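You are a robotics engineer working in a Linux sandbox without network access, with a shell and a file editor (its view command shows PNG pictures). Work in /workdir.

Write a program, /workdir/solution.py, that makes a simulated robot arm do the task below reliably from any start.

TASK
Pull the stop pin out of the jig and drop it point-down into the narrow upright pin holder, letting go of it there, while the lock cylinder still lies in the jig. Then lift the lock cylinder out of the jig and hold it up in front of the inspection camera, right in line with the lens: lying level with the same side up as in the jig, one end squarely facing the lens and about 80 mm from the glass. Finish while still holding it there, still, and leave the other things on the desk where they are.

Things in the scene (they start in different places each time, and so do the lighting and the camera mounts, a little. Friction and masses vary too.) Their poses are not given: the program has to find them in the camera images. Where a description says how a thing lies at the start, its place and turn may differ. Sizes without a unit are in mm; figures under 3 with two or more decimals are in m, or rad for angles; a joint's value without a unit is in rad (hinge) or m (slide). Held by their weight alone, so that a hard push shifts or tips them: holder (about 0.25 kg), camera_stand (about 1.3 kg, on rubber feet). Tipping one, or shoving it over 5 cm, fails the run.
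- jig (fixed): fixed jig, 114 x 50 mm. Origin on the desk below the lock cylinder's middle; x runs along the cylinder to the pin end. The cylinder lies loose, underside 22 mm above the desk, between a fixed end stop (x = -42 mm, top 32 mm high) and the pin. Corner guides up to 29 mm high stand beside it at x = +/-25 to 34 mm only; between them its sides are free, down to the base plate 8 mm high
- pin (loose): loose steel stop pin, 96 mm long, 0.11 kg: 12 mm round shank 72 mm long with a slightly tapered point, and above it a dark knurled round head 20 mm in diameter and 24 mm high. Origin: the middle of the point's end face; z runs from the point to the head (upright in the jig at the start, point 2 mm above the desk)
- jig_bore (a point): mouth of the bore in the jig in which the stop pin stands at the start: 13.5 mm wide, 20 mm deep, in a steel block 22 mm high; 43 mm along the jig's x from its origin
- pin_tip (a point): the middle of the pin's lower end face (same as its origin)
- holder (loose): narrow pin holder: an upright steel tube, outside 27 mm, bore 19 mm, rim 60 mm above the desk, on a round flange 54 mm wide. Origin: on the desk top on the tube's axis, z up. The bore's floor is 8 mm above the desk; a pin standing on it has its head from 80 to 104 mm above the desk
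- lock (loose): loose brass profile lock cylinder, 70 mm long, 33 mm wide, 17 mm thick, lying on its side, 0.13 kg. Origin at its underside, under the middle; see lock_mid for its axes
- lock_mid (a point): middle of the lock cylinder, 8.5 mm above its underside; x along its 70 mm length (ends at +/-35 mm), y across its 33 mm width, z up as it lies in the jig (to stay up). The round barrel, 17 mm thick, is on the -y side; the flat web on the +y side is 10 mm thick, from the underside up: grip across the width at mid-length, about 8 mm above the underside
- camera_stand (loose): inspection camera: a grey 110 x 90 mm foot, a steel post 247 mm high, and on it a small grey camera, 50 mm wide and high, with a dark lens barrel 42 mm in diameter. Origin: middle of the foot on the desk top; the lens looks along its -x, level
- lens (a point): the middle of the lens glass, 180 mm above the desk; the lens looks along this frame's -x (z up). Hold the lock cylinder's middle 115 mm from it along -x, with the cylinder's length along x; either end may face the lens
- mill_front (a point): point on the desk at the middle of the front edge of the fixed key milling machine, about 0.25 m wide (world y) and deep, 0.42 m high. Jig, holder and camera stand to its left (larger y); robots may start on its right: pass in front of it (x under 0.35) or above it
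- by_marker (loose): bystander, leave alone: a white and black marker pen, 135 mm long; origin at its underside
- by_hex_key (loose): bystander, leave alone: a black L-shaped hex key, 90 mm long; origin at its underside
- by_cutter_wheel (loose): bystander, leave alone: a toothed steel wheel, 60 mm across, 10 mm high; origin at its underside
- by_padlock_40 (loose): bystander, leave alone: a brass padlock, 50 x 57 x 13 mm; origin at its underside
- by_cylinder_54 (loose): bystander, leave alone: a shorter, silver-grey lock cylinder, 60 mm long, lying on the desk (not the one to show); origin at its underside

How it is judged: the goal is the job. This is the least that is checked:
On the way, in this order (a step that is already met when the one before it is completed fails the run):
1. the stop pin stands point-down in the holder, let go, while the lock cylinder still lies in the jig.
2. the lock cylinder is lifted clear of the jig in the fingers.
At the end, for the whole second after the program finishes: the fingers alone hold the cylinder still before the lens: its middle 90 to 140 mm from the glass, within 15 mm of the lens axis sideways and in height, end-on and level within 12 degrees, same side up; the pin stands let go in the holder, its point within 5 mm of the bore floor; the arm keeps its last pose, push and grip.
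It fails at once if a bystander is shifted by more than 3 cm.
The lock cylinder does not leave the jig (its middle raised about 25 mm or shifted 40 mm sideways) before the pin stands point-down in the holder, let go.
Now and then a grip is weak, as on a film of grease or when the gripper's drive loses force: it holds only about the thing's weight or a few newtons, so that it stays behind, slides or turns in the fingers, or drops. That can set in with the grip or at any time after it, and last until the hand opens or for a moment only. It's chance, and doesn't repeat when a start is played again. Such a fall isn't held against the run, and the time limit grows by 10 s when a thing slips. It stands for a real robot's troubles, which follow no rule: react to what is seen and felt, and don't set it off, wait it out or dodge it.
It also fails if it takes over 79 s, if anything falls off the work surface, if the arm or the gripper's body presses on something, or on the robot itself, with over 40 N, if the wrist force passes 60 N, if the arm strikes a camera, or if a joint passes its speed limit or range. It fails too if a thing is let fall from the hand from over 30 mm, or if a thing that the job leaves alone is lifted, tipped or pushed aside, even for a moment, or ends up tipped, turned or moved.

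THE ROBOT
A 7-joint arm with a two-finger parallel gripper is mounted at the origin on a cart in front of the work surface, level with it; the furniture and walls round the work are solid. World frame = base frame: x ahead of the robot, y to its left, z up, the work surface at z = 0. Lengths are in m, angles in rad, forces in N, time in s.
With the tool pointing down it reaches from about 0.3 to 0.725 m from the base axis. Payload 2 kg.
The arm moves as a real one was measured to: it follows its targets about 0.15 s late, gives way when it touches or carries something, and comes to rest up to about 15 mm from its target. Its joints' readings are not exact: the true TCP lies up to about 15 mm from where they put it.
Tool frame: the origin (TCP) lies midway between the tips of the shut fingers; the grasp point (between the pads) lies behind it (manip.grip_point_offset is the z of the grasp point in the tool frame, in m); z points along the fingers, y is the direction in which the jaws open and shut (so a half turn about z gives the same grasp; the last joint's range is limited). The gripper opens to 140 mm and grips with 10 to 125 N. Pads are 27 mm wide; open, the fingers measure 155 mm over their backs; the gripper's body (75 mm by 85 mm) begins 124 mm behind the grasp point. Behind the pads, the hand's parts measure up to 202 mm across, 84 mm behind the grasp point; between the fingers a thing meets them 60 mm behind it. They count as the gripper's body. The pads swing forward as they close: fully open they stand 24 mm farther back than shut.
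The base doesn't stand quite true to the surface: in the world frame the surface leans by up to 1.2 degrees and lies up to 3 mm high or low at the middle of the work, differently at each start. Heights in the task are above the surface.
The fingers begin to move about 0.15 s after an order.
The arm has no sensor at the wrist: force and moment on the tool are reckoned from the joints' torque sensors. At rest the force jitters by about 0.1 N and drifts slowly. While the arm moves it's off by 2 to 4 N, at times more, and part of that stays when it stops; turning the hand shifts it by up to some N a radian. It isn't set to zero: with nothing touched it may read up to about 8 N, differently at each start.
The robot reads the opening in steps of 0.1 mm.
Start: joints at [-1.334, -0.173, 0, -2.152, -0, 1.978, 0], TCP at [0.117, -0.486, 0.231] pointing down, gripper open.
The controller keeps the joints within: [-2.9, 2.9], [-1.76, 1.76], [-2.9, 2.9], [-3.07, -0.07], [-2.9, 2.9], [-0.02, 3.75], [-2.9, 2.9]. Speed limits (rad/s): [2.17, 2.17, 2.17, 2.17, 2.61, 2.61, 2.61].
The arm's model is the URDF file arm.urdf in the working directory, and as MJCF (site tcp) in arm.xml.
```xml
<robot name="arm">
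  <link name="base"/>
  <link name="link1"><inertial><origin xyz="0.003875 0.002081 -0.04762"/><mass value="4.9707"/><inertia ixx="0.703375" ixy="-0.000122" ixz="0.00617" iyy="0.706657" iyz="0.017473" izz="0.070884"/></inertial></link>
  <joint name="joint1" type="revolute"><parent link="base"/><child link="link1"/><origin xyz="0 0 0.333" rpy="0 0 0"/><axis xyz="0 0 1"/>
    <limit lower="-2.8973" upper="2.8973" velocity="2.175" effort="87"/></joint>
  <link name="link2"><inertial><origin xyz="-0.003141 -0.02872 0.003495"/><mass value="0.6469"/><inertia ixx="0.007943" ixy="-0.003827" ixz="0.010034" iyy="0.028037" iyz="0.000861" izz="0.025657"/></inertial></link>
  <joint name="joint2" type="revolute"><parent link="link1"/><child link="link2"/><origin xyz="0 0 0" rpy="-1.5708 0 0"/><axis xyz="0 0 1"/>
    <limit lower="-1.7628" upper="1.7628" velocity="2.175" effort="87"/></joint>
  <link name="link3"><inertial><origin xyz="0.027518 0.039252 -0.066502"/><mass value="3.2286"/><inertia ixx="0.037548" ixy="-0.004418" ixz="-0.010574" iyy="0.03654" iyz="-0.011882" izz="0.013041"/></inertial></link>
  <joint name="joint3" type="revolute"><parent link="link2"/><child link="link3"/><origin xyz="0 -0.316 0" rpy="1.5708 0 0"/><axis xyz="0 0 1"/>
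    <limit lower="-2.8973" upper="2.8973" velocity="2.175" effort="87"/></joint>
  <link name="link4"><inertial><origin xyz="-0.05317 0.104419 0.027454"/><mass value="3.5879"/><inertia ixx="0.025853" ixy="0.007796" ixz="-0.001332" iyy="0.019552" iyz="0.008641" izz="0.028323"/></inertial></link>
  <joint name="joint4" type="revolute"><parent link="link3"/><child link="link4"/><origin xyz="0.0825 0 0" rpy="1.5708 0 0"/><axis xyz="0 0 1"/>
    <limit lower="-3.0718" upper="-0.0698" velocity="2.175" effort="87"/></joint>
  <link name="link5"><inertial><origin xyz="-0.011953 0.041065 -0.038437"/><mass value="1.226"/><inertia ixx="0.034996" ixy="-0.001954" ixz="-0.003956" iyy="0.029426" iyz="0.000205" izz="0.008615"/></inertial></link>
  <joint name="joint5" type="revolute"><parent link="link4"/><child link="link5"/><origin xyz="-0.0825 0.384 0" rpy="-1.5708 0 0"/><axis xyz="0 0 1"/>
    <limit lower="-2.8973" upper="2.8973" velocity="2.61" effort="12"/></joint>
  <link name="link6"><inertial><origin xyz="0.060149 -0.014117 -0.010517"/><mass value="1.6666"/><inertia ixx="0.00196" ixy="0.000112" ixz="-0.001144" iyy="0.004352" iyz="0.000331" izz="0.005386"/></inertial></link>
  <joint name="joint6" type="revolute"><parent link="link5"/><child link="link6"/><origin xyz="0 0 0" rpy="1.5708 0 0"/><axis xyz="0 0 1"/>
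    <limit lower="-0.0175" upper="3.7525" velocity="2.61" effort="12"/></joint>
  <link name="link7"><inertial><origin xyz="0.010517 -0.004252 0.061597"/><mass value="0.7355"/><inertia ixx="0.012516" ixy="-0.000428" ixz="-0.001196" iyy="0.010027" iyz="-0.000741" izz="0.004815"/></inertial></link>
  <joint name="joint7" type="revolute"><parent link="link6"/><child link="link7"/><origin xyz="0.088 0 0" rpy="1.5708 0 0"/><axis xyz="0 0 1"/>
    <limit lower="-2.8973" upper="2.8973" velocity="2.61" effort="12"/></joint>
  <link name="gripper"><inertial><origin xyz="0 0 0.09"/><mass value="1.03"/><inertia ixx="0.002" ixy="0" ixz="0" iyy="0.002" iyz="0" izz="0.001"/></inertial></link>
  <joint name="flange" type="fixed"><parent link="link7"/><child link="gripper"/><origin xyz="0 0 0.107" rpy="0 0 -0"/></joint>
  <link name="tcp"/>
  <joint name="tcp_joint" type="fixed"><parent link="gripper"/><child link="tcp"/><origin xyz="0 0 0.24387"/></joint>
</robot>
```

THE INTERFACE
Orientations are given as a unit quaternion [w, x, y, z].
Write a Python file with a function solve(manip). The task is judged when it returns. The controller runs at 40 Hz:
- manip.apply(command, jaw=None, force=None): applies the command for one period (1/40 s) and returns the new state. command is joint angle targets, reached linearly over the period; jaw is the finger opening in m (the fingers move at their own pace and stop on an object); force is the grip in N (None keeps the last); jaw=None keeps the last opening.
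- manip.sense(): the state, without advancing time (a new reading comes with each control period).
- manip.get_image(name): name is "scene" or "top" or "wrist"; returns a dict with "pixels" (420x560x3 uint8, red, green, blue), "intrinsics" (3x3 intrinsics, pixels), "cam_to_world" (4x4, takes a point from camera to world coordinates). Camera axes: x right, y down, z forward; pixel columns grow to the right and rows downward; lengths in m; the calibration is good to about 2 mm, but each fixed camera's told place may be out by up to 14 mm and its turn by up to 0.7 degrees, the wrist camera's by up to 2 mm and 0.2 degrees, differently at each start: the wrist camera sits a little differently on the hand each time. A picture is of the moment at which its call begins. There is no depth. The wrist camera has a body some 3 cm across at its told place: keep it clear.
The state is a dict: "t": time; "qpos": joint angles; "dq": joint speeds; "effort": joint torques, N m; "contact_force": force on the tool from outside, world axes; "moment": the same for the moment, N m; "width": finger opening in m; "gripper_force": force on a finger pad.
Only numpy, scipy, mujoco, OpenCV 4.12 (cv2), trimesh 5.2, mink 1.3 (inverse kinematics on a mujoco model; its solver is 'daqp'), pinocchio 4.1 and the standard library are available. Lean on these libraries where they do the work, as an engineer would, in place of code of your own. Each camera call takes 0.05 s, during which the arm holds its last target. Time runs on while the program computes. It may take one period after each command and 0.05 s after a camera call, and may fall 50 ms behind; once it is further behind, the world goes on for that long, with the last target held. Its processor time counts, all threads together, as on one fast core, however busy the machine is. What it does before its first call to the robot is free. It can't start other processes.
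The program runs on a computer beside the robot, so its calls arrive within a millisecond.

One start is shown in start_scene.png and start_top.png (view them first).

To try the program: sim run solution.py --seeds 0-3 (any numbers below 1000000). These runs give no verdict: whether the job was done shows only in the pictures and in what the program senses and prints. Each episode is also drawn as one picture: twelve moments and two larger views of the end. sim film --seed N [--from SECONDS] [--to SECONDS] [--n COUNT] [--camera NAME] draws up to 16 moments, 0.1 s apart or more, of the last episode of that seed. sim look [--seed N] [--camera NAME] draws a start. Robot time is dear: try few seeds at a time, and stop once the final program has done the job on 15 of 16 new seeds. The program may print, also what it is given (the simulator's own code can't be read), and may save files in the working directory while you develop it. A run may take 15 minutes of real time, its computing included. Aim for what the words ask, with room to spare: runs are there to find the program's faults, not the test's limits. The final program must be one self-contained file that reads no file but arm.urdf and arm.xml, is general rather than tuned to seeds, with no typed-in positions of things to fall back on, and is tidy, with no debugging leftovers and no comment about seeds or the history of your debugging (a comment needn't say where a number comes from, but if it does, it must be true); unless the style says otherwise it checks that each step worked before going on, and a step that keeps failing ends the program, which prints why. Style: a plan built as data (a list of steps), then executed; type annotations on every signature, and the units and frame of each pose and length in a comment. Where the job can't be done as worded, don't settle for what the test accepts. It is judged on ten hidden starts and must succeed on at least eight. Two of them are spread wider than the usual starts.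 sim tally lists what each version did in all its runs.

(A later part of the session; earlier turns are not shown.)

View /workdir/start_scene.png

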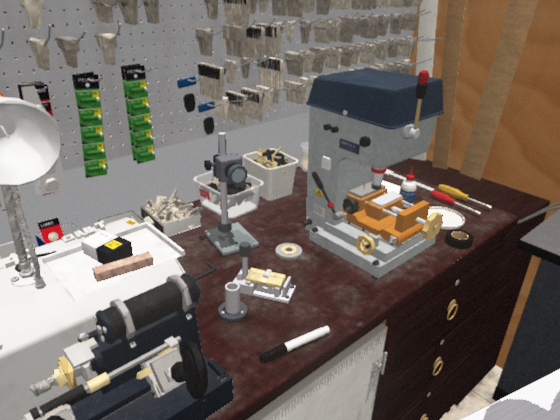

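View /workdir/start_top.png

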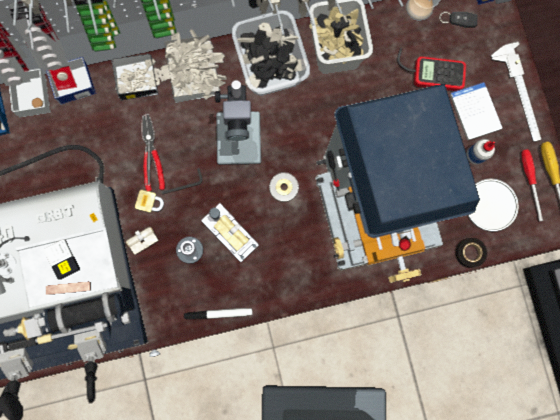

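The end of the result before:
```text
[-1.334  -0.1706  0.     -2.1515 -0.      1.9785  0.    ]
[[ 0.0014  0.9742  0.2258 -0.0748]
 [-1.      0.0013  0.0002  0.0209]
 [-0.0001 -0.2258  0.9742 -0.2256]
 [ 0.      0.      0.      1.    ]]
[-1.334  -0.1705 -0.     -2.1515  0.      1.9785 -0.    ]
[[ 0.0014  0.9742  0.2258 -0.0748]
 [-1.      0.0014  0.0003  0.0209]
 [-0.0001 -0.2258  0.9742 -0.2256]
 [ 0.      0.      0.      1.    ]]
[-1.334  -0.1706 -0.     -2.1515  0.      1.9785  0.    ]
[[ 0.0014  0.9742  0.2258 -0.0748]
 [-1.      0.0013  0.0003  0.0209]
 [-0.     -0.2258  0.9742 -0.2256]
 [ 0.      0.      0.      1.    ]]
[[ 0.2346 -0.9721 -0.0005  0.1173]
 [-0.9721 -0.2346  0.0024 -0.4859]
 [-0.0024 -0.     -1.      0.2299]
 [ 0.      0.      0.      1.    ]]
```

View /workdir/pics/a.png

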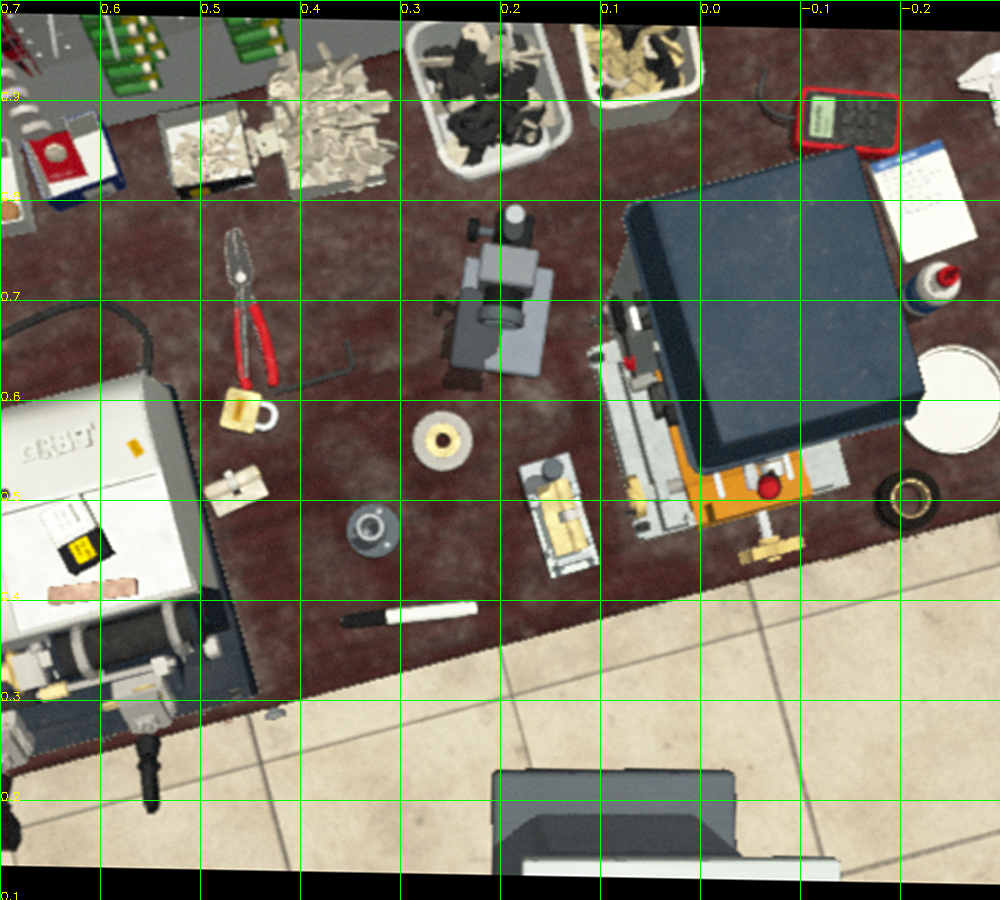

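```bash
cd /workdir; cat > dev/probe2.py <<'E'
import numpy as np, pickle, time, mujoco, mink
from scipy.spatial.transform import Rotation as Rot
m=mujoco.MjModel.from_xml_path('arm.xml');d=mujoco.MjData(m)
def fk(q):
    d.qpos[:]=q;mujoco.mj_kinematics(m,d);T=np.eye(4);T[:3,:3]=d.site_xmat[0].reshape(3,3);T[:3,3]=d.site_xpos[0];return T
cfg=mink.Configuration(m);ft=mink.FrameTask('tcp','site',1.0,0.5);pt=mink.PostureTask(m,np.array([0,0,.02,0,0,0,0])+1e-4);pt.set_target(np.array([0,0,0,-2,0,2,0.]))
def ik(T,q,n=3):
    cfg.update(q);ft.set_target(mink.SE3.from_matrix(T))
    for _ in range(n): cfg.integrate_inplace(mink.solve_ik(cfg,[ft,pt],1.,'daqp',1e-6),1.)
    return cfg.q.copy()
def down(x,y,z,yaw,pitch=0):
    T=np.eye(4);T[:3,:3]=Rot.from_euler('ZYX',[yaw,pitch,np.pi]).as_matrix();T[:3,3]=x,y,z;return T
def solve(manip):
    np.set_printoptions(precision=4, suppress=True)
    log=[];ims=[];S=dict(q=manip.sense()['qpos'].copy())
    def ap(q,**k):
        s=manip.apply(q,**k);log.append((q.copy(),s));S['q']=q;return s
    def mv(T,dur,**k):
        A=fk(S['q']);rv=Rot.from_matrix(T[:3,:3]@A[:3,:3].T).as_rotvec();n=int(dur*40)
        for i in range(1,n+1):
            u=i/n;u=u**3*(10-15*u+6*u*u);B=np.eye(4);B[:3,:3]=Rot.from_rotvec(rv*u).as_matrix()@A[:3,:3];B[:3,3]=A[:3,3]*(1-u)+T[:3,3]*u
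            ap(ik(B,S['q']),**k)
    def snap(n='wrist'):
        for _ in range(24): s=ap(S['q'])
        im=manip.get_image(n);im['s']=s;im['name']=n;ims.append(im);print(len(ims)-1,round(s['t'],2),(fk(s['qpos'])-fk(S['q']))[:3,3],s['contact_force'])
    snap('top');snap('scene')
    mv(down(.3,-.17,.3,-.5),1.5,jaw=.07);mv(down(.32,.17,.3,0),1.5)
    mv(down(.45,.27,.3,0),1.2);snap()
    J=(.48,.27)
    mv(down(.53,.27,.2,-.2),1.2);snap()
    mv(down(.53,.27,.125,-.2),1.);snap()
    mv(down(.48,.27,.125,-.2),1.);snap()
    mv(down(.48,.27,.135,1.3,-.6),2.);snap()
    mv(down(.53,.36,.125,1.3),1.5);snap()
    mv(down(.53,.36,.125,1.3),.5,jaw=.02);snap();snap('scene')
    mv(down(.53,.36,.125,1.3),.5,jaw=.0);snap()
    mv(down(.52,.25,.2,0),1.5,jaw=.033);snap();snap('scene');snap('top')
    mv(down(.56,.25,.22,0,-.6),1.5,jaw=.1);snap()
    mv(down(.56,.25,.22,0,-1.),1.5,jaw=.1);snap()
    mv(down(.56,.25,.3,0),1.5,jaw=.1);snap()
    mv(down(.66,.25,.3,0,-.2),1.5,jaw=.1);snap()
    mv(down(.62,.3,.3,-1.2,-.6),2,jaw=.1);snap()
    pickle.dump((log,ims),open('data/p2.pkl','wb'))
E
python - <<'E'
exec(open('/workdir/dev/geo.py').read().split('for x in D')[0])
im=D[0]['top'];C=im['cam_to_world']
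for u,v in [(246,247),(201,226),(257,128)]:
    r=C[:3,:3]@np.linalg.inv(im['intrinsics'])@[u,v,1];print(C[:3,3]-r*C[2,3]/r[2])
E
sim run dev/probe2.py --seeds 0
```

```text
[0.5084 0.2747 0.    ]
[0.5516 0.3666 0.    ]
[0.7561 0.2523 0.    ]
seed 0: ran (35.05 s)
  peaks (forces smoothed over 0.04 s; joint_speed as a share of its limit): {'wrist_N': 2.36, 'joint_speed': 1.0}
  printed:
    0 0.6 [-0.0001  0.0002 -0.0008] [ 0.8509 -0.4861 -3.261 ]
    1 1.25 [-0.      0.0001 -0.0008] [ 1.3973 -0.2681 -3.2351]
    2 6.1 [ 0.0043  0.0034 -0.0046] [-2.8988  0.4198 -4.6052]
    3 7.95 [-0.0054 -0.0005 -0.0028] [-0.7246  2.1839 -4.5585]
    4 9.6 [-0.0039 -0.0001 -0.0021] [-3.4585 -0.1949 -2.6438]
    5 11.25 [-0.0017 -0.0008 -0.0029] [-3.6718  1.022  -4.0071]
    6 13.9 [-0.0015 -0.0059 -0.0044] [-3.1858 -3.4442 -5.7217]
    7 16.05 [-0.0007  0.0059 -0.0034] [-1.3051 -3.0276 -4.3913]
    8 17.2 [-0.0007  0.0059 -0.0034] [-1.4061 -3.1116 -4.4223]
    9 17.85 [-0.0007  0.0059 -0.0034] [-1.8704 -3.2476 -5.1511]
    10 19.0 [-0.0008  0.0059 -0.0034] [-1.7495 -4.2204 -4.6774]
    11 21.15 [ 0.006   0.0066 -0.0036] [-3.6808  0.2804 -2.8914]
    12 21.8 [ 0.006   0.0066 -0.0036] [-3.3029  1.2423 -3.1127]
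    13 22.45 [ 0.006   0.0066 -0.0036] [-3.2094  1.4367 -2.9248]
    14 24.6 [-0.0014  0.0001 -0.0058] [-1.1029 -1.0269 -5.1034]
    15 26.75 [-0.0017  0.0033 -0.0103] [-2.8479 -1.6912 -8.2112]
    16 28.9 [ 0.0056 -0.0024 -0.0035] [-2.1127  1.5037 -4.0096]
    17 31.05 [-0.0089  0.0003 -0.0034] [-3.1889  0.0901 -2.9122]
    18 33.7 [ 0.001   0.0029 -0.0053] [ 1.2206  2.5172 -6.3121]
seed 0 drawn, picture: /workdir/pics/film_14_0.png
1 run
```

```bash
cd /workdir; python -c "
import pickle,cv2,numpy as np
log,ims=pickle.load(open('data/p2.pkl','rb'))
I=[i['pixels'][:,:,::-1].copy() for i in ims]
for k,i in enumerate(I): cv2.putText(i,str(k),(5,20),0,.7,(0,255,0),2)
I=[I[k] for k in (2,3,4,5,6,7,8,9,10,11,12,14,15,16,17)]
cv2.imwrite('pics/a.png',np.vstack([np.hstack(I[i:i+3]) for i in range(0,15,3)]))
dq=np.array([s['dq'] for q,s in log]);print(abs(dq).max(0),abs(dq).argmax(0))
"
```

View /workdir/pics/a.png

View /workdir/pics/film_14_0.png

```text
[1.37993461 0.87253106 0.08618625 1.39935013 2.62148583 1.62783837
 2.61394453] [ 144   80  136 1083 1062 1078 1074]
```

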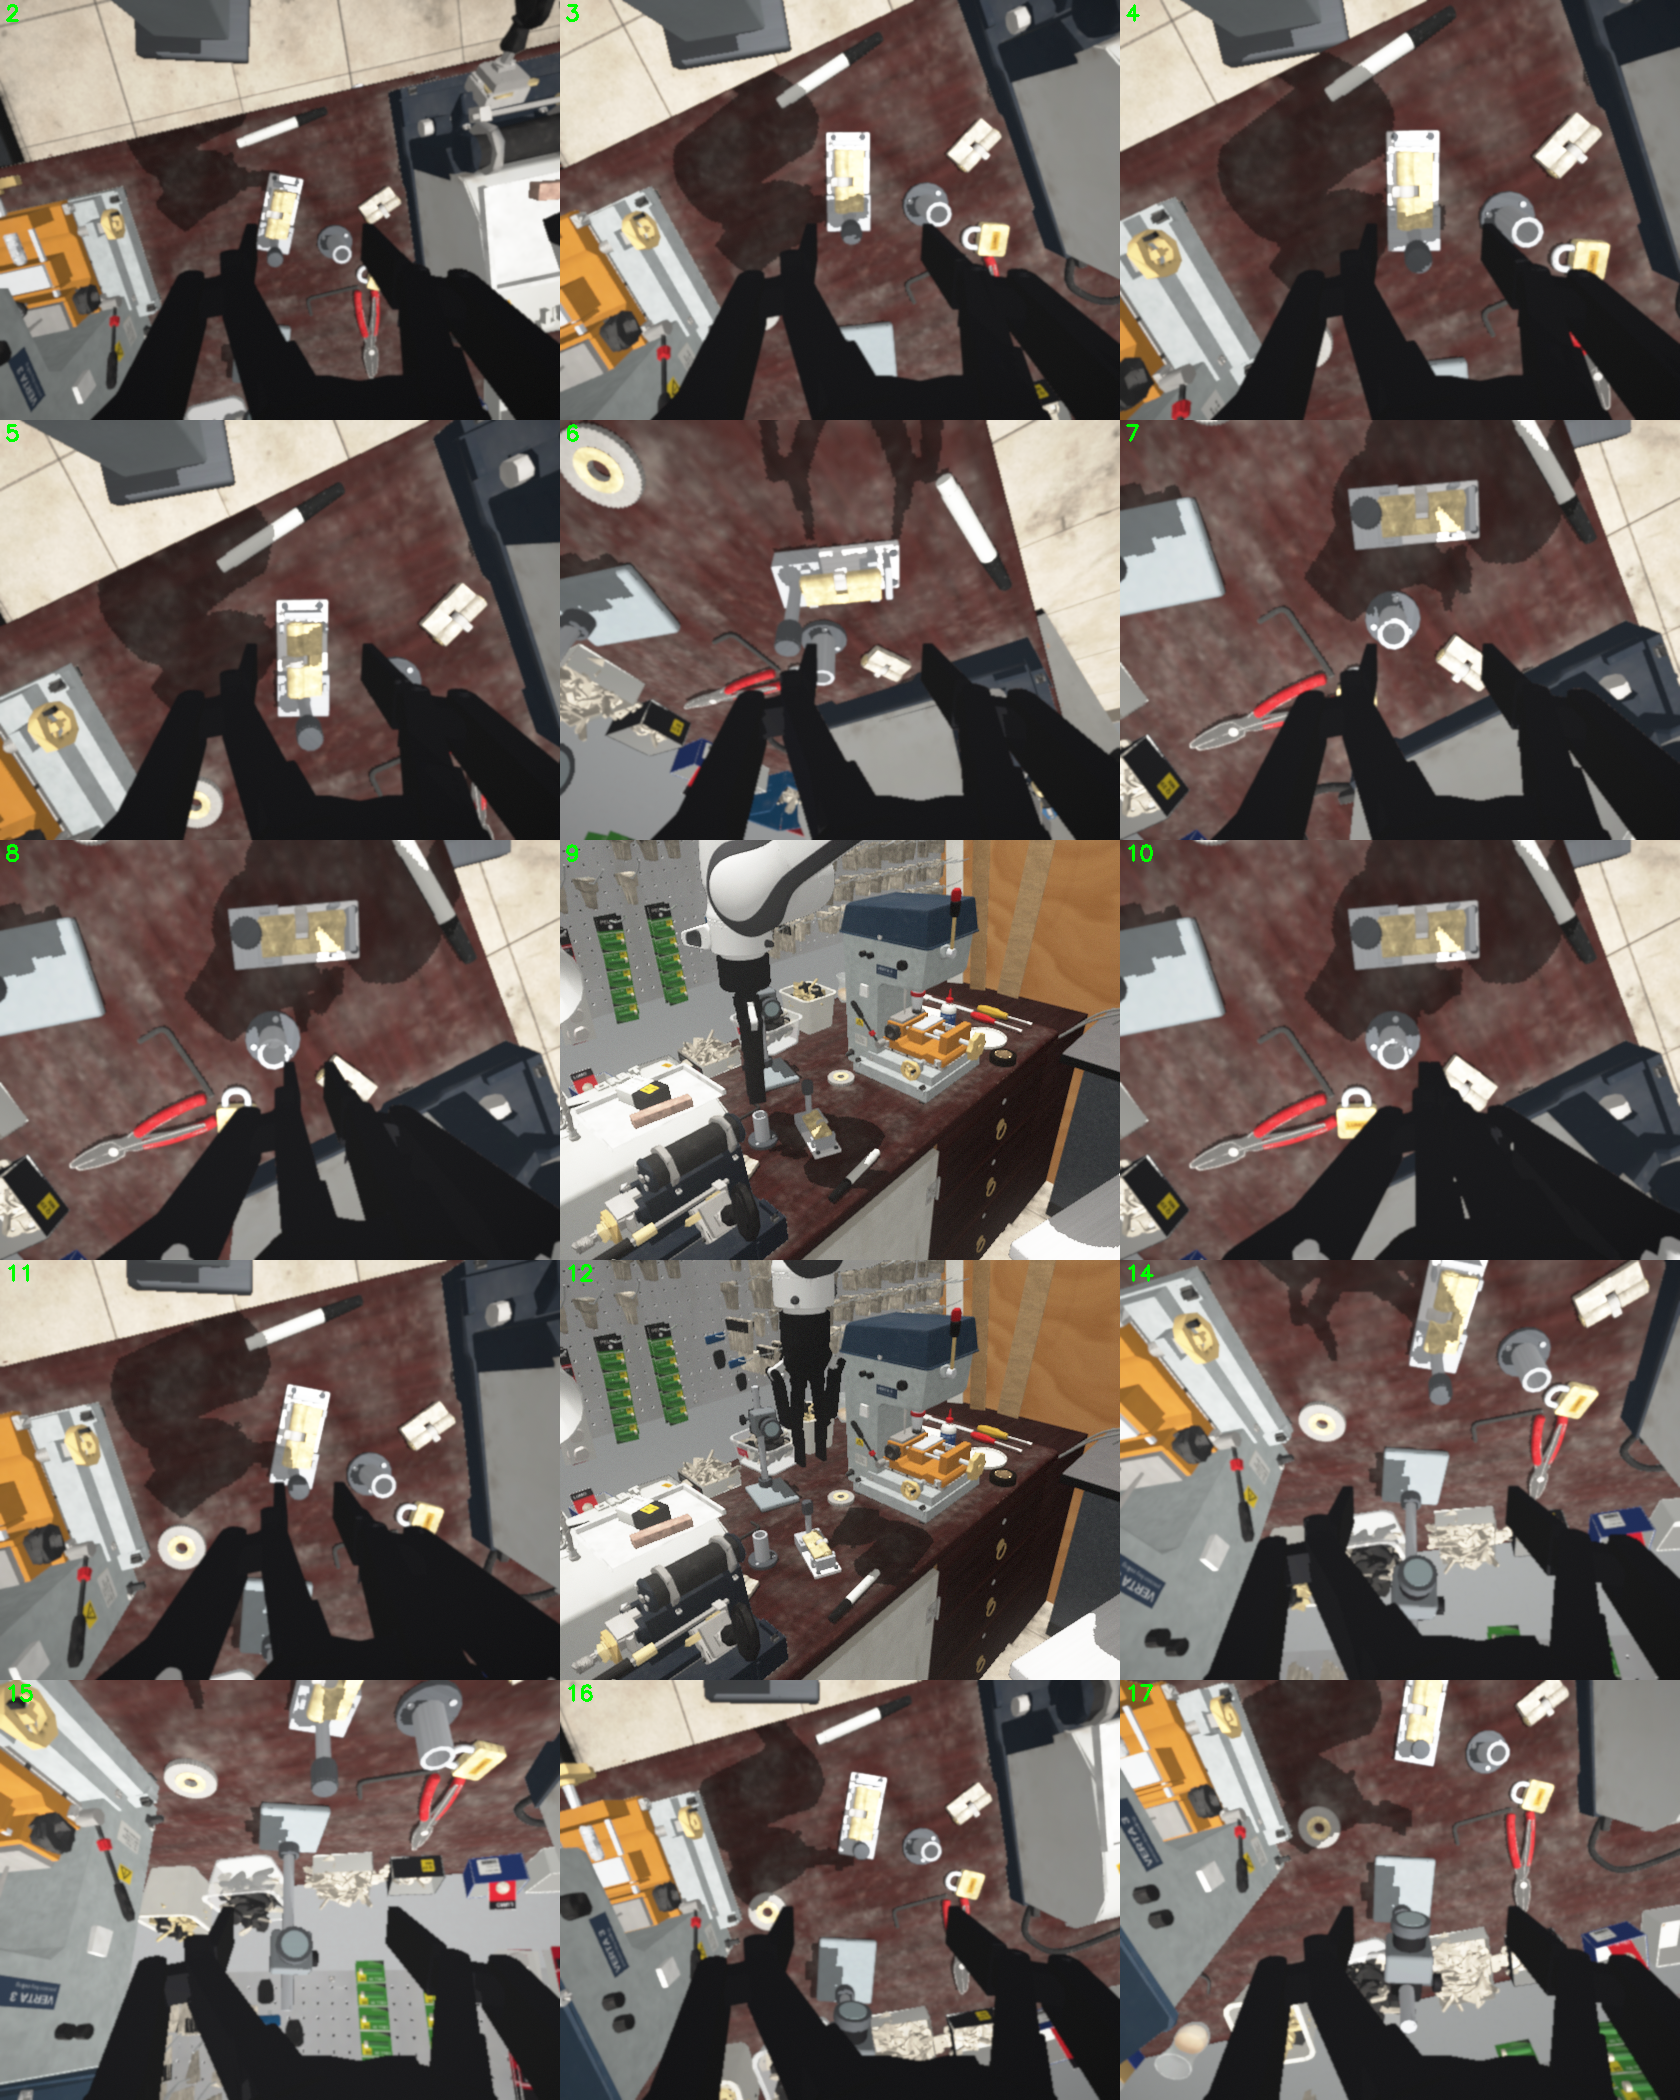

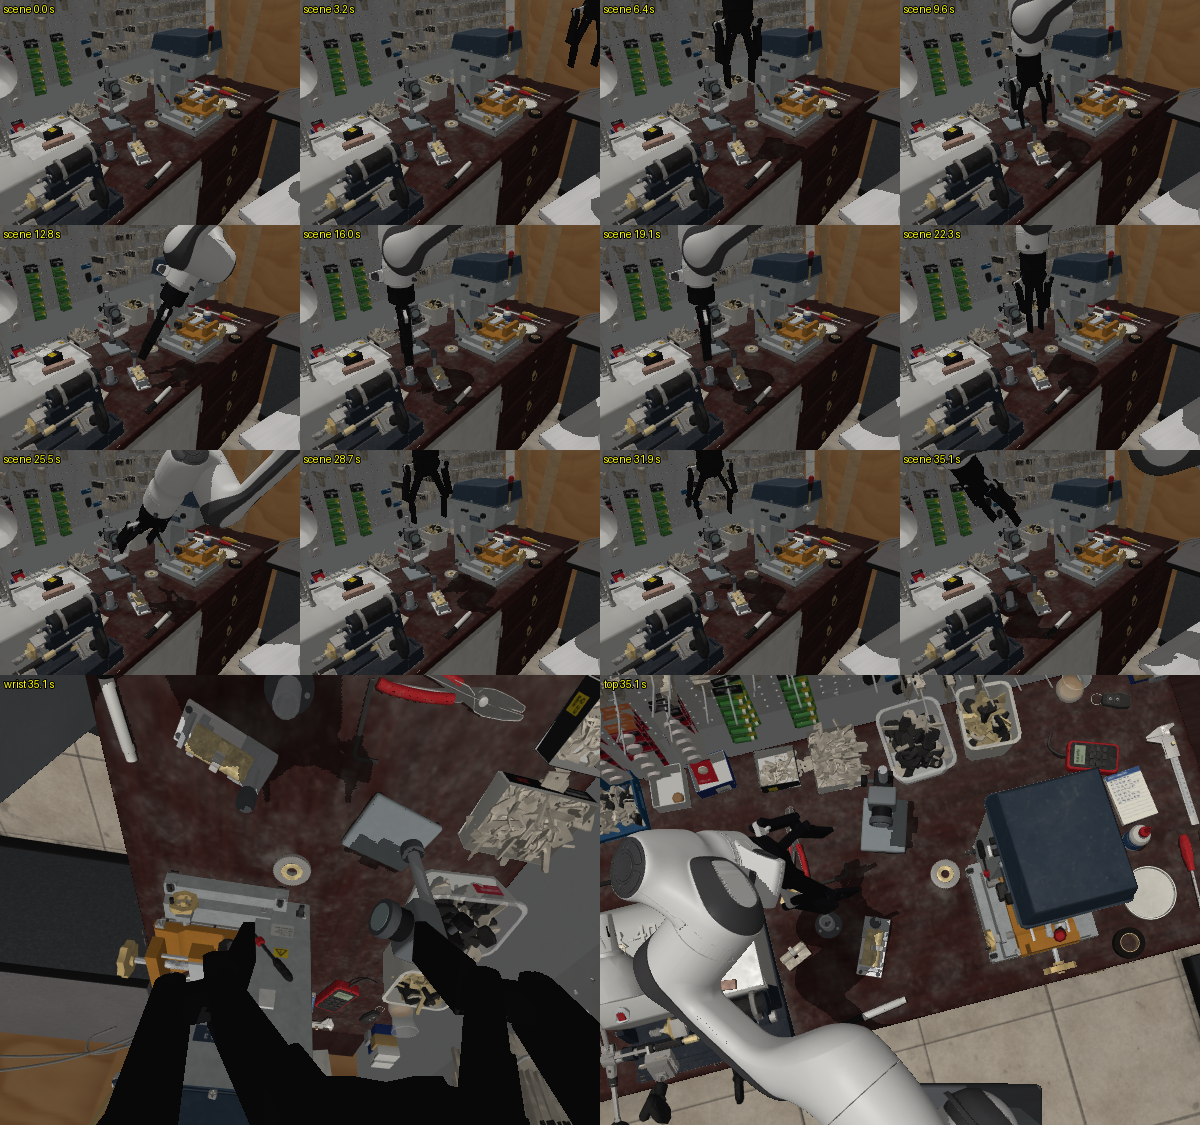

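```bash
cd /workdir; python -c "
import pickle,cv2,numpy as np
log,ims=pickle.load(open('data/p2.pkl','rb'))
def c(k,u,v,r=80): 
    return cv2.resize(cv2.getRectSubPix(ims[k]['pixels'][:,:,::-1].copy(),(2*r,2*r),(u+.5,v+.5)),(560,560),interpolation=cv2.INTER_CUBIC)
I=[c(4,292,200),c(6,275,190),c(7,290,140,95),c(14,298,275,95),c(17,285,265,95),c(16,290,320),c(0,257,115,50),c(1,207,190,70),c(0,228,240,50)]
cv2.imwrite('pics/a.png',np.vstack([np.hstack(I[i:i+3]) for i in range(0,9,3)]))
q=np.array([a for a,s in log]);m=np.array([s['qpos'] for a,s in log])
W=np.full((7*160,1400,3),255,'u1')
for j in range(7):
  e=(m[6:700,j]-q[:694,j]);v=np.diff(q[:695,j])*40
  cv2.line(W,(0,j*160+80),(1400,j*160+80),(0,0,0))
  for y,col in((e*4000,(0,0,255)),(v*60,(255,0,0))):
    cv2.polylines(W,[np.c_[np.arange(694)*2,j*160+80-np.clip(y,-79,79)].astype('i4')],False,col)
cv2.imwrite('pics/b.png',W)
np.set_printoptions(precision=1,suppress=True,linewidth=150)
for i in ims:
  k=[n for n,(a,s) in enumerate(log) if s['t']==i['s']['t']][0];print((m[k]-q[k])*1000,i['s']['width'])
"; python -c "import matplotlib"
```

View /workdir/pics/a.png

View /workdir/pics/b.png

```text
[-0.   1.7 -0.1 -0.   0.   0.  -0. ] 0.14003900000000002
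[ 0.   1.6 -0.   0.  -0.   0.1 -0. ] 0.14003900000000002
[-19.2  -4.7  16.3 -21.7   7.5  37.4 -25.9] 0.069954
[  2.   -4.7  -2.2 -11.7   7.5  -1.6 -24.6] 0.069954
[  2.    9.   -2.1  11.2   7.5 -20.7 -24.4] 0.069954
[ -5.1  18.2   2.1  21.1   7.5 -25.4 -26.8] 0.069954
[ 14.5  -9.2  -5.6 -18.8 -21.6  31.1  31.2] 0.069954
[-13.   -8.2  12.6 -26.8  21.2  39.7 -30.6] 0.069954
[-13.   -8.2  12.5 -26.8  21.2  39.7 -30.6] 0.020043000000000002
[-13.   -8.2  12.5 -26.8  21.2  39.7 -30.6] 0.020043000000000002
[-13.   -8.2  12.6 -26.8  21.2  39.7 -30.6] 0.0
[  4.6  15.7  -5.4   8.1  14.1  19.5 -27.1] 0.03301200000000001
[  4.6  15.8  -5.4   8.1  14.1  19.4 -27. ] 0.03301200000000001
[  4.6  15.8  -5.4   8.1  14.1  19.5 -27. ] 0.03301200000000001
[  4.8  16.5   3.6  16.2  23.5 -26.2 -29.3] 0.09995300000000001
[-15.9  19.4   3.7  10.6  20.4  34.  -33.6] 0.09995300000000001
[  8.9 -12.3  -6.1 -30.5 -19.2  39.6  21.4] 0.09995300000000001
[  6.5 -12.4  -6.  -20.4  11.5  -6.   13.6] 0.09995300000000001
[-10.2 -23.    7.6 -44.5  11.4  36.5 -15.2] 0.09995300000000001
Traceback (most recent call last):
  File "<string>", line 1, in <module>
    import matplotlib
ModuleNotFoundError: No module named 'matplotlib'
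```

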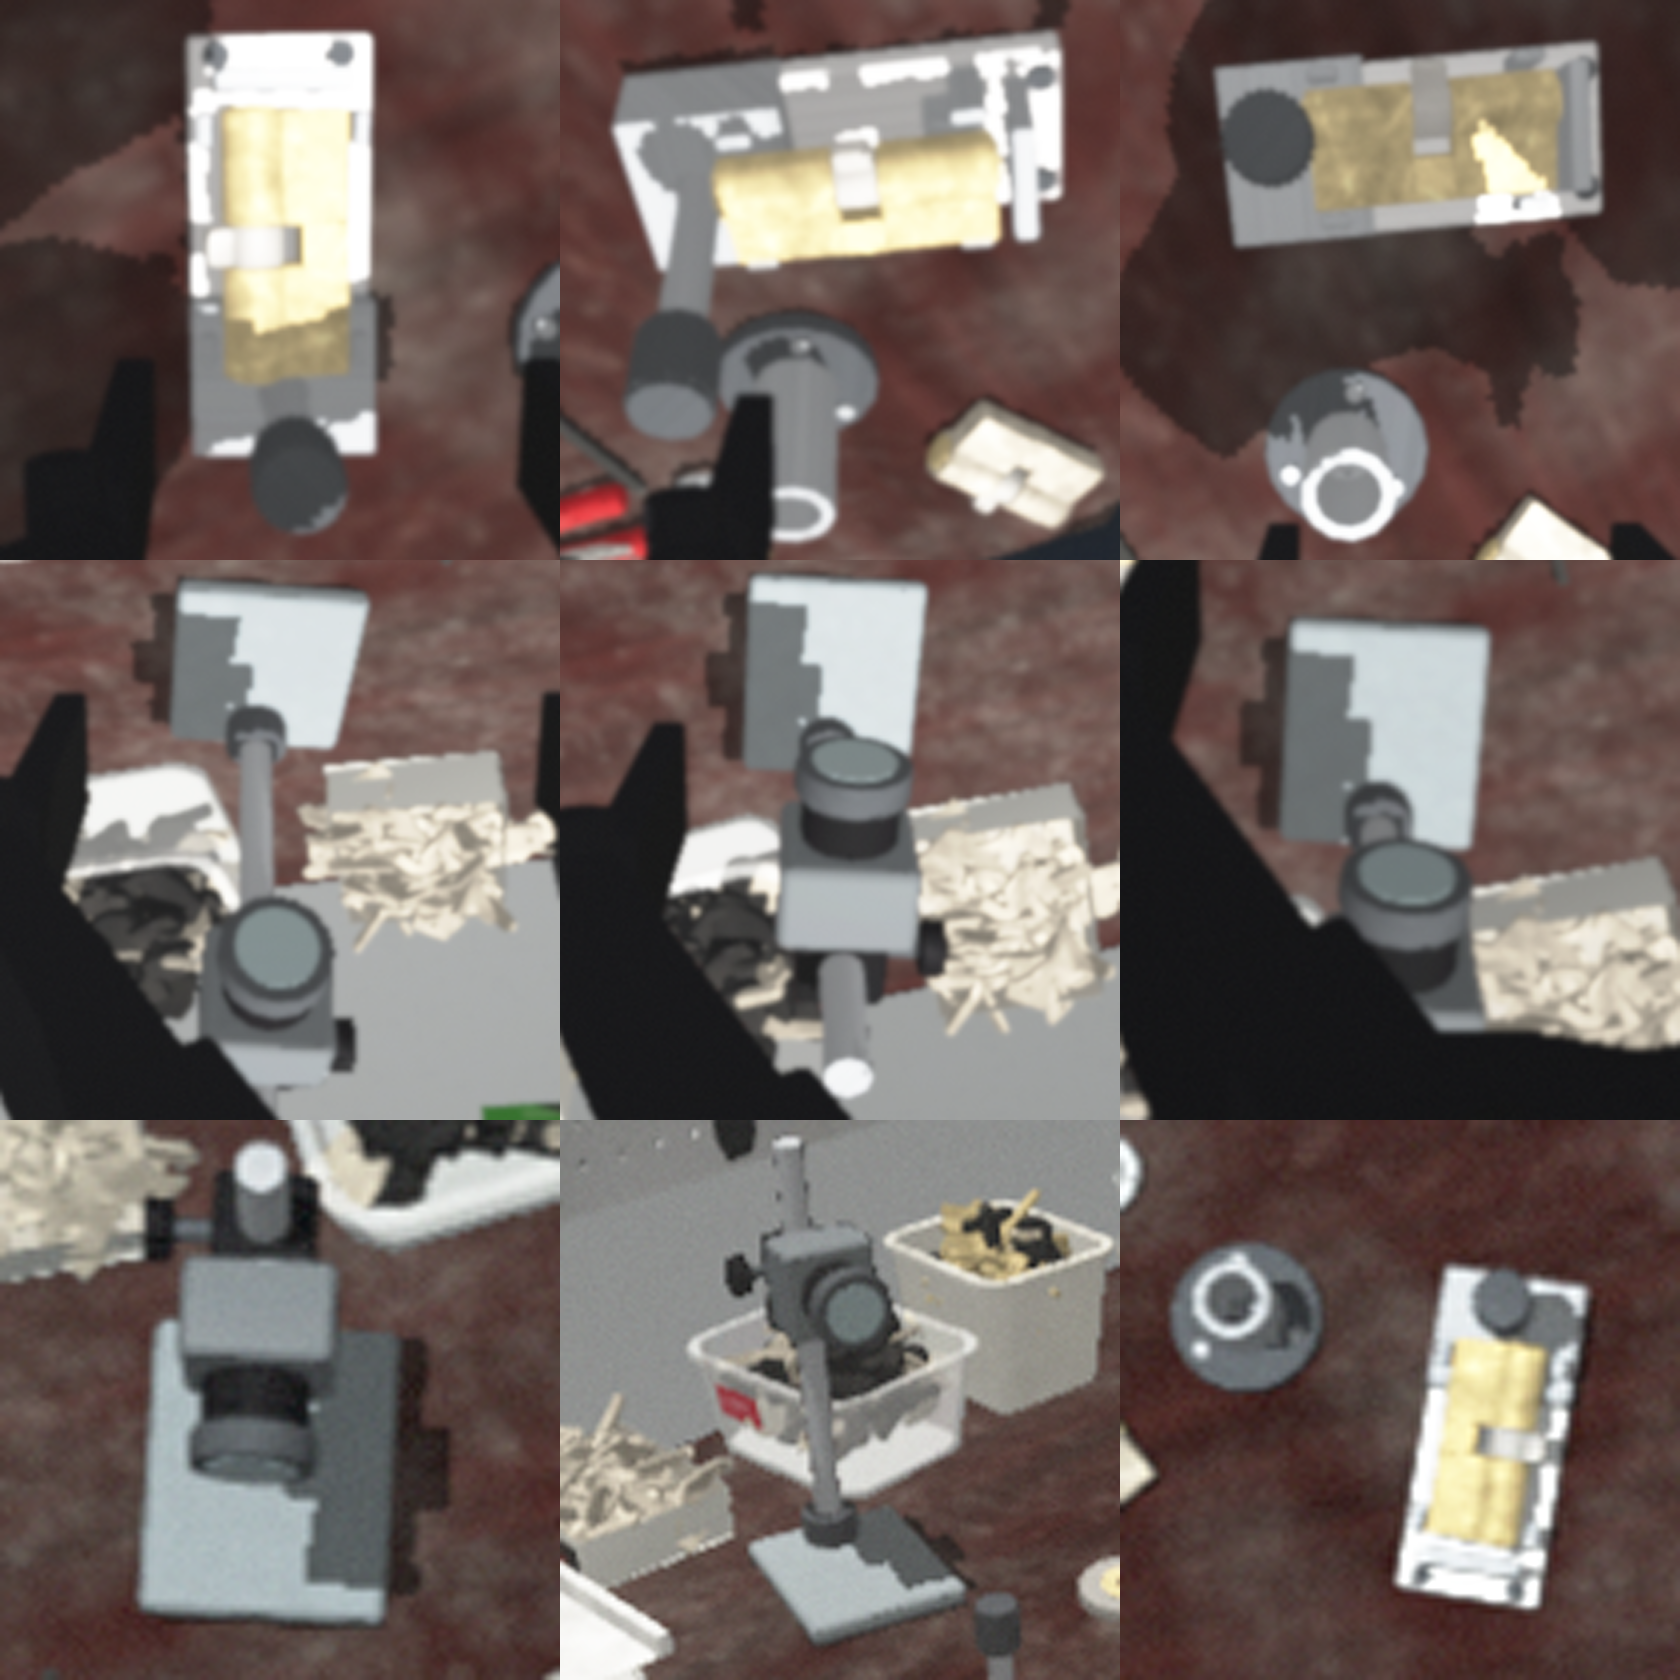

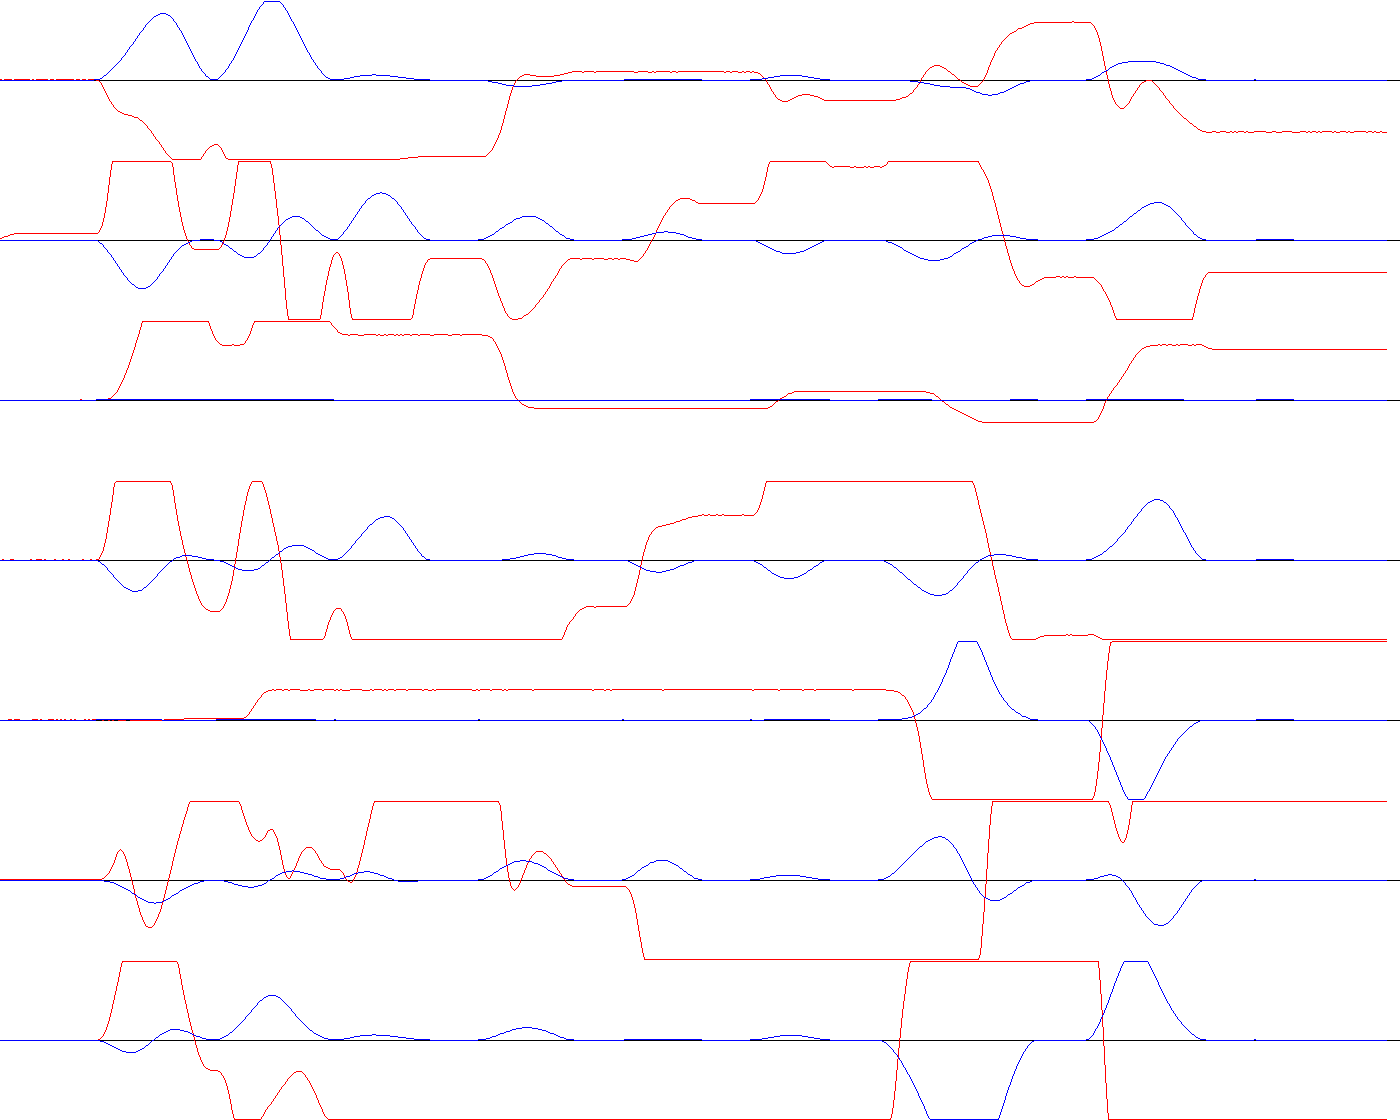

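```bash
cd /workdir; cat > dev/ident.py <<'E'
import pickle,numpy as np,mujoco
from scipy.signal import savgol_filter
np.set_printoptions(precision=3,suppress=True,linewidth=170)
log,ims=pickle.load(open('data/p2.pkl','rb'))
t=np.array([s['t'] for a,s in log]);T=np.arange(t[0],25,.025)
ip=lambda A:np.stack([np.interp(T,t,A[:,j]) for j in range(7)],1)
U=ip(np.array([a for a,s in log]));Q=ip(np.array([s['qpos'] for a,s in log]));V=savgol_filter(Q,5,3,1,.025,axis=0);A=savgol_filter(Q,7,3,2,.025,axis=0)
m=mujoco.MjModel.from_xml_path('arm.xml');d=mujoco.MjData(m);m.opt.gravity[:]=0
for off in (0,.1,.244):
 for dl in (0,.0125,.025,.0375,.05):
  Ud=np.stack([np.interp(T-dl,T,U[:,j]) for j in range(7)],1)
  R=[];Y=[]
  for k in range(len(T)):
    d.qpos[:]=Q[k];d.qvel[:]=V[k];d.qacc[:]=A[k];mujoco.mj_inverse(m,d)
    Jp=np.zeros((3,7));Jr=Jp.copy();mujoco.mj_jac(m,d,Jp,Jr,d.xpos[8]+d.xmat[8].reshape(3,3)[:,2]*off,8)
    e=Ud[k]-Q[k];v=V[k]
    r=np.c_[np.diag(e),Jp.T@Jp@e,Jr.T@Jr@e,-np.diag(v),-Jp.T@Jp@v,-Jr.T@Jr@v,-np.diag(np.sign(v)),-Jp[2]]
    ok=abs(v)>.03;R.append(r[ok]);Y.append(d.qfrc_inverse[ok])
  R=np.vstack(R);Y=np.concatenate(Y)
  R2=np.c_[R[:,1:],-Y];x=np.linalg.lstsq(R2,-40*R[:,0],rcond=None)[0]
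  print(off,dl,'rms',np.std(R2@x+40*R[:,0]).round(3),x)
E
python dev/ident.py
```

```text
0 0 rms 0.183 [ 12.695  12.42    1.583   1.151   0.397   0.57  -19.426  -0.873   6.845   2.292   0.044   0.476   0.218   0.078   0.103  -4.665  -0.17    0.292   0.209  -0.074  -0.019
   0.016  -0.019  -0.004  -0.014   0.192]
0 0.0125 rms 0.166 [12.591 13.313  1.759  1.499  0.972  0.433  4.96  -0.336  6.396  2.218  0.542  0.545  0.238  0.126  0.072 -1.828 -0.058  0.302  0.229 -0.024  0.007  0.03   0.011  0.003
  0.07   0.21 ]
0 0.025 rms 0.148 [12.574 14.703  2.215  2.123  2.03   0.336 42.637  0.382  5.955  2.205  1.062  0.689  0.283  0.218  0.051  1.742  0.074  0.321  0.265  0.038  0.048  0.052  0.056  0.014
  0.191  0.242]
0 0.0375 rms 0.133 [12.673 16.299  3.057  3.002  3.359  0.319 85.456  1.164  5.505  2.238  1.468  0.896  0.345  0.32   0.045  4.839  0.199  0.346  0.305  0.098  0.1    0.077  0.107  0.027
  0.323  0.275]
0 0.05 rms 0.118 [ 12.509  17.907   4.43    4.28    4.892   0.367 132.424   2.071   5.056   2.276   1.752   1.171   0.43    0.417   0.049   7.191   0.323   0.374   0.342   0.161   0.164
   0.11    0.163   0.043   0.459   0.301]
0.1 0 rms 0.184 [ 12.052  10.219   1.821   1.039   0.385   0.526 -20.659  -0.799   6.806   2.137  -0.21    0.526   0.186   0.094   0.097  -4.605  -0.158   0.284   0.204  -0.087  -0.017
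   0.012  -0.026  -0.004  -0.016   0.19 ]
0.1 0.0125 rms 0.167 [ 11.646  10.269   1.785   1.245   0.708   0.43  -12.283  -0.427   6.356   1.982   0.116   0.504   0.189   0.112   0.07   -3.568  -0.073   0.279   0.197  -0.056  -0.004
   0.023  -0.003   0.001   0.014   0.176]
0.1 0.025 rms 0.15 [11.076 10.293  1.797  1.552  1.106  0.367 -3.443  0.011  5.906  1.813  0.424  0.491  0.2    0.135  0.052 -2.704  0.016  0.274  0.189 -0.024  0.009  0.037  0.022  0.009
  0.043  0.161]
0.1 0.0375 rms 0.137 [10.455 10.242  1.906  1.929  1.426  0.357  3.102  0.442  5.441  1.643  0.661  0.491  0.213  0.146  0.044 -2.249  0.091  0.27   0.179  0.001  0.021  0.051  0.042  0.016
  0.063  0.144]
0.1 0.05 rms 0.125 [ 9.572 10.047  2.098  2.504  1.669  0.402  8.141  0.913  4.973  1.45   0.864  0.497  0.239  0.144  0.045 -2.064  0.161  0.267  0.164  0.024  0.032  0.068  0.06   0.025
  0.076  0.123]
0.244 0 rms 0.186 [ 11.548   6.888   1.689   1.103   0.619   0.495 -14.847  -0.705   6.711   1.988  -0.497   0.49    0.196   0.156   0.092  -3.101  -0.141   0.271   0.204  -0.112  -0.011
   0.006  -0.036  -0.003   0.004   0.197]
0.244 0.0125 rms 0.169 [ 10.609   6.152   1.722   1.114   0.517   0.35  -13.417  -0.366   6.242   1.747  -0.324   0.457   0.171   0.123   0.06   -2.806  -0.068   0.262   0.181  -0.087  -0.005
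   0.013  -0.026   0.      0.01    0.168]
0.244 0.025 rms 0.153 [  9.426   5.339   1.763   1.125   0.378   0.202 -12.359   0.035   5.771   1.485  -0.154   0.424   0.145   0.089   0.033  -2.583   0.007   0.252   0.156  -0.063  -0.
   0.019  -0.018   0.005   0.012   0.138]
0.244 0.0375 rms 0.14 [  8.245   4.587   1.831   1.124   0.209   0.087 -12.056   0.438   5.287   1.237  -0.007   0.398   0.117   0.057   0.014  -2.452   0.071   0.245   0.132  -0.044   0.003
   0.024  -0.013   0.009   0.011   0.111]
0.244 0.05 rms 0.129 [  6.816   3.78    1.901   1.106  -0.011  -0.    -12.161   0.886   4.801   0.977   0.137   0.37    0.087   0.024   0.003  -2.356   0.131   0.238   0.107  -0.026   0.005
   0.028  -0.009   0.015   0.008   0.084]
```

```bash
cd /workdir; cat > dev/plant.py <<'E'
import pickle,numpy as np,mujoco
np.set_printoptions(precision=3,suppress=True,linewidth=170)
P0=np.r_[40,30,50,25,35,25,10, 400,15, 4,6,5,5,3,2,1, 37,2, 1,1,.7,1,.8,.5,.4, .04, 1.0]
class Plant:
    def __init__(s,P,q):
        s.m=mujoco.MjModel.from_xml_path('arm.xml');s.d=mujoco.MjData(s.m);s.m.opt.gravity[:]=0;s.m.opt.timestep=.0025
        s.P=P;s.m.dof_frictionloss[:]=P[18:25];s.m.dof_damping[:]=P[9:16];s.m.dof_solref[:]=.005,1;s.m.dof_solimp[:,:2]=.999,.999;s.d.qpos[:]=q;s.u=[q.copy()]*8
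    def step(s,u):
        s.u=s.u[1:]+[u.copy()];m,d,P=s.m,s.d,s.P
        mujoco.mj_forward(m,d);Jp=np.zeros((3,7));Jr=Jp.copy();mujoco.mj_jacBody(m,d,Jp,Jr,8);A=Jp.T@Jp;B=Jr.T@Jr
        K=np.diag(P[:7])+P[7]*A+P[8]*B;D=P[16]*A+P[17]*B
        for i in range(10):
            x=6+(i+.5)/10-P[25]/.025;k=int(x);f=x-k;uu=s.u[k]*(1-f)+s.u[k+1]*f
            d.qfrc_applied[:]=K@(uu-d.qpos)-D@d.qvel-Jp[2]*P[26];mujoco.mj_step(m,d)
        return d.qpos.copy(),d.qvel.copy()
if __name__=='__main__':
    from scipy.optimize import least_squares
    log,ims=pickle.load(open('data/p2.pkl','rb'))
    t=np.array([s['t'] for a,s in log]);T=np.arange(t[0],26.5,.025);k=np.searchsorted(t,T+1e-6)-1
    U=np.array([a for a,s in log])[k];Q=np.array([s['qpos'] for a,s in log])[k]
    def res(x):
        p=Plant(P0*np.exp(x),Q[0]);return np.r_[(np.array([p.step(u)[0] for u in U])-Q).ravel()*1000,x*5]
    print(res(P0*0).std())
    r=least_squares(lambda y:res(y-1),np.ones(27),diff_step=.02,max_nfev=14);print(r.fun.std(),P0*np.exp(r.x-1));np.save('data/P.npy',P0*np.exp(r.x-1))
E
time python dev/plant.py
```

```text
12.496840541972208
2.628782118130005 [ 44.546  28.602  42.055  24.79   49.753  19.717  21.167 792.203  29.54    4.731   6.482   5.271   5.369   3.818   0.935   2.245  33.33    3.759   0.881   1.205   0.759
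   0.91    1.128   0.997   1.03    0.077   3.839]

real	1m0.063s
user	1m2.897s
sys	0m0.186s
```

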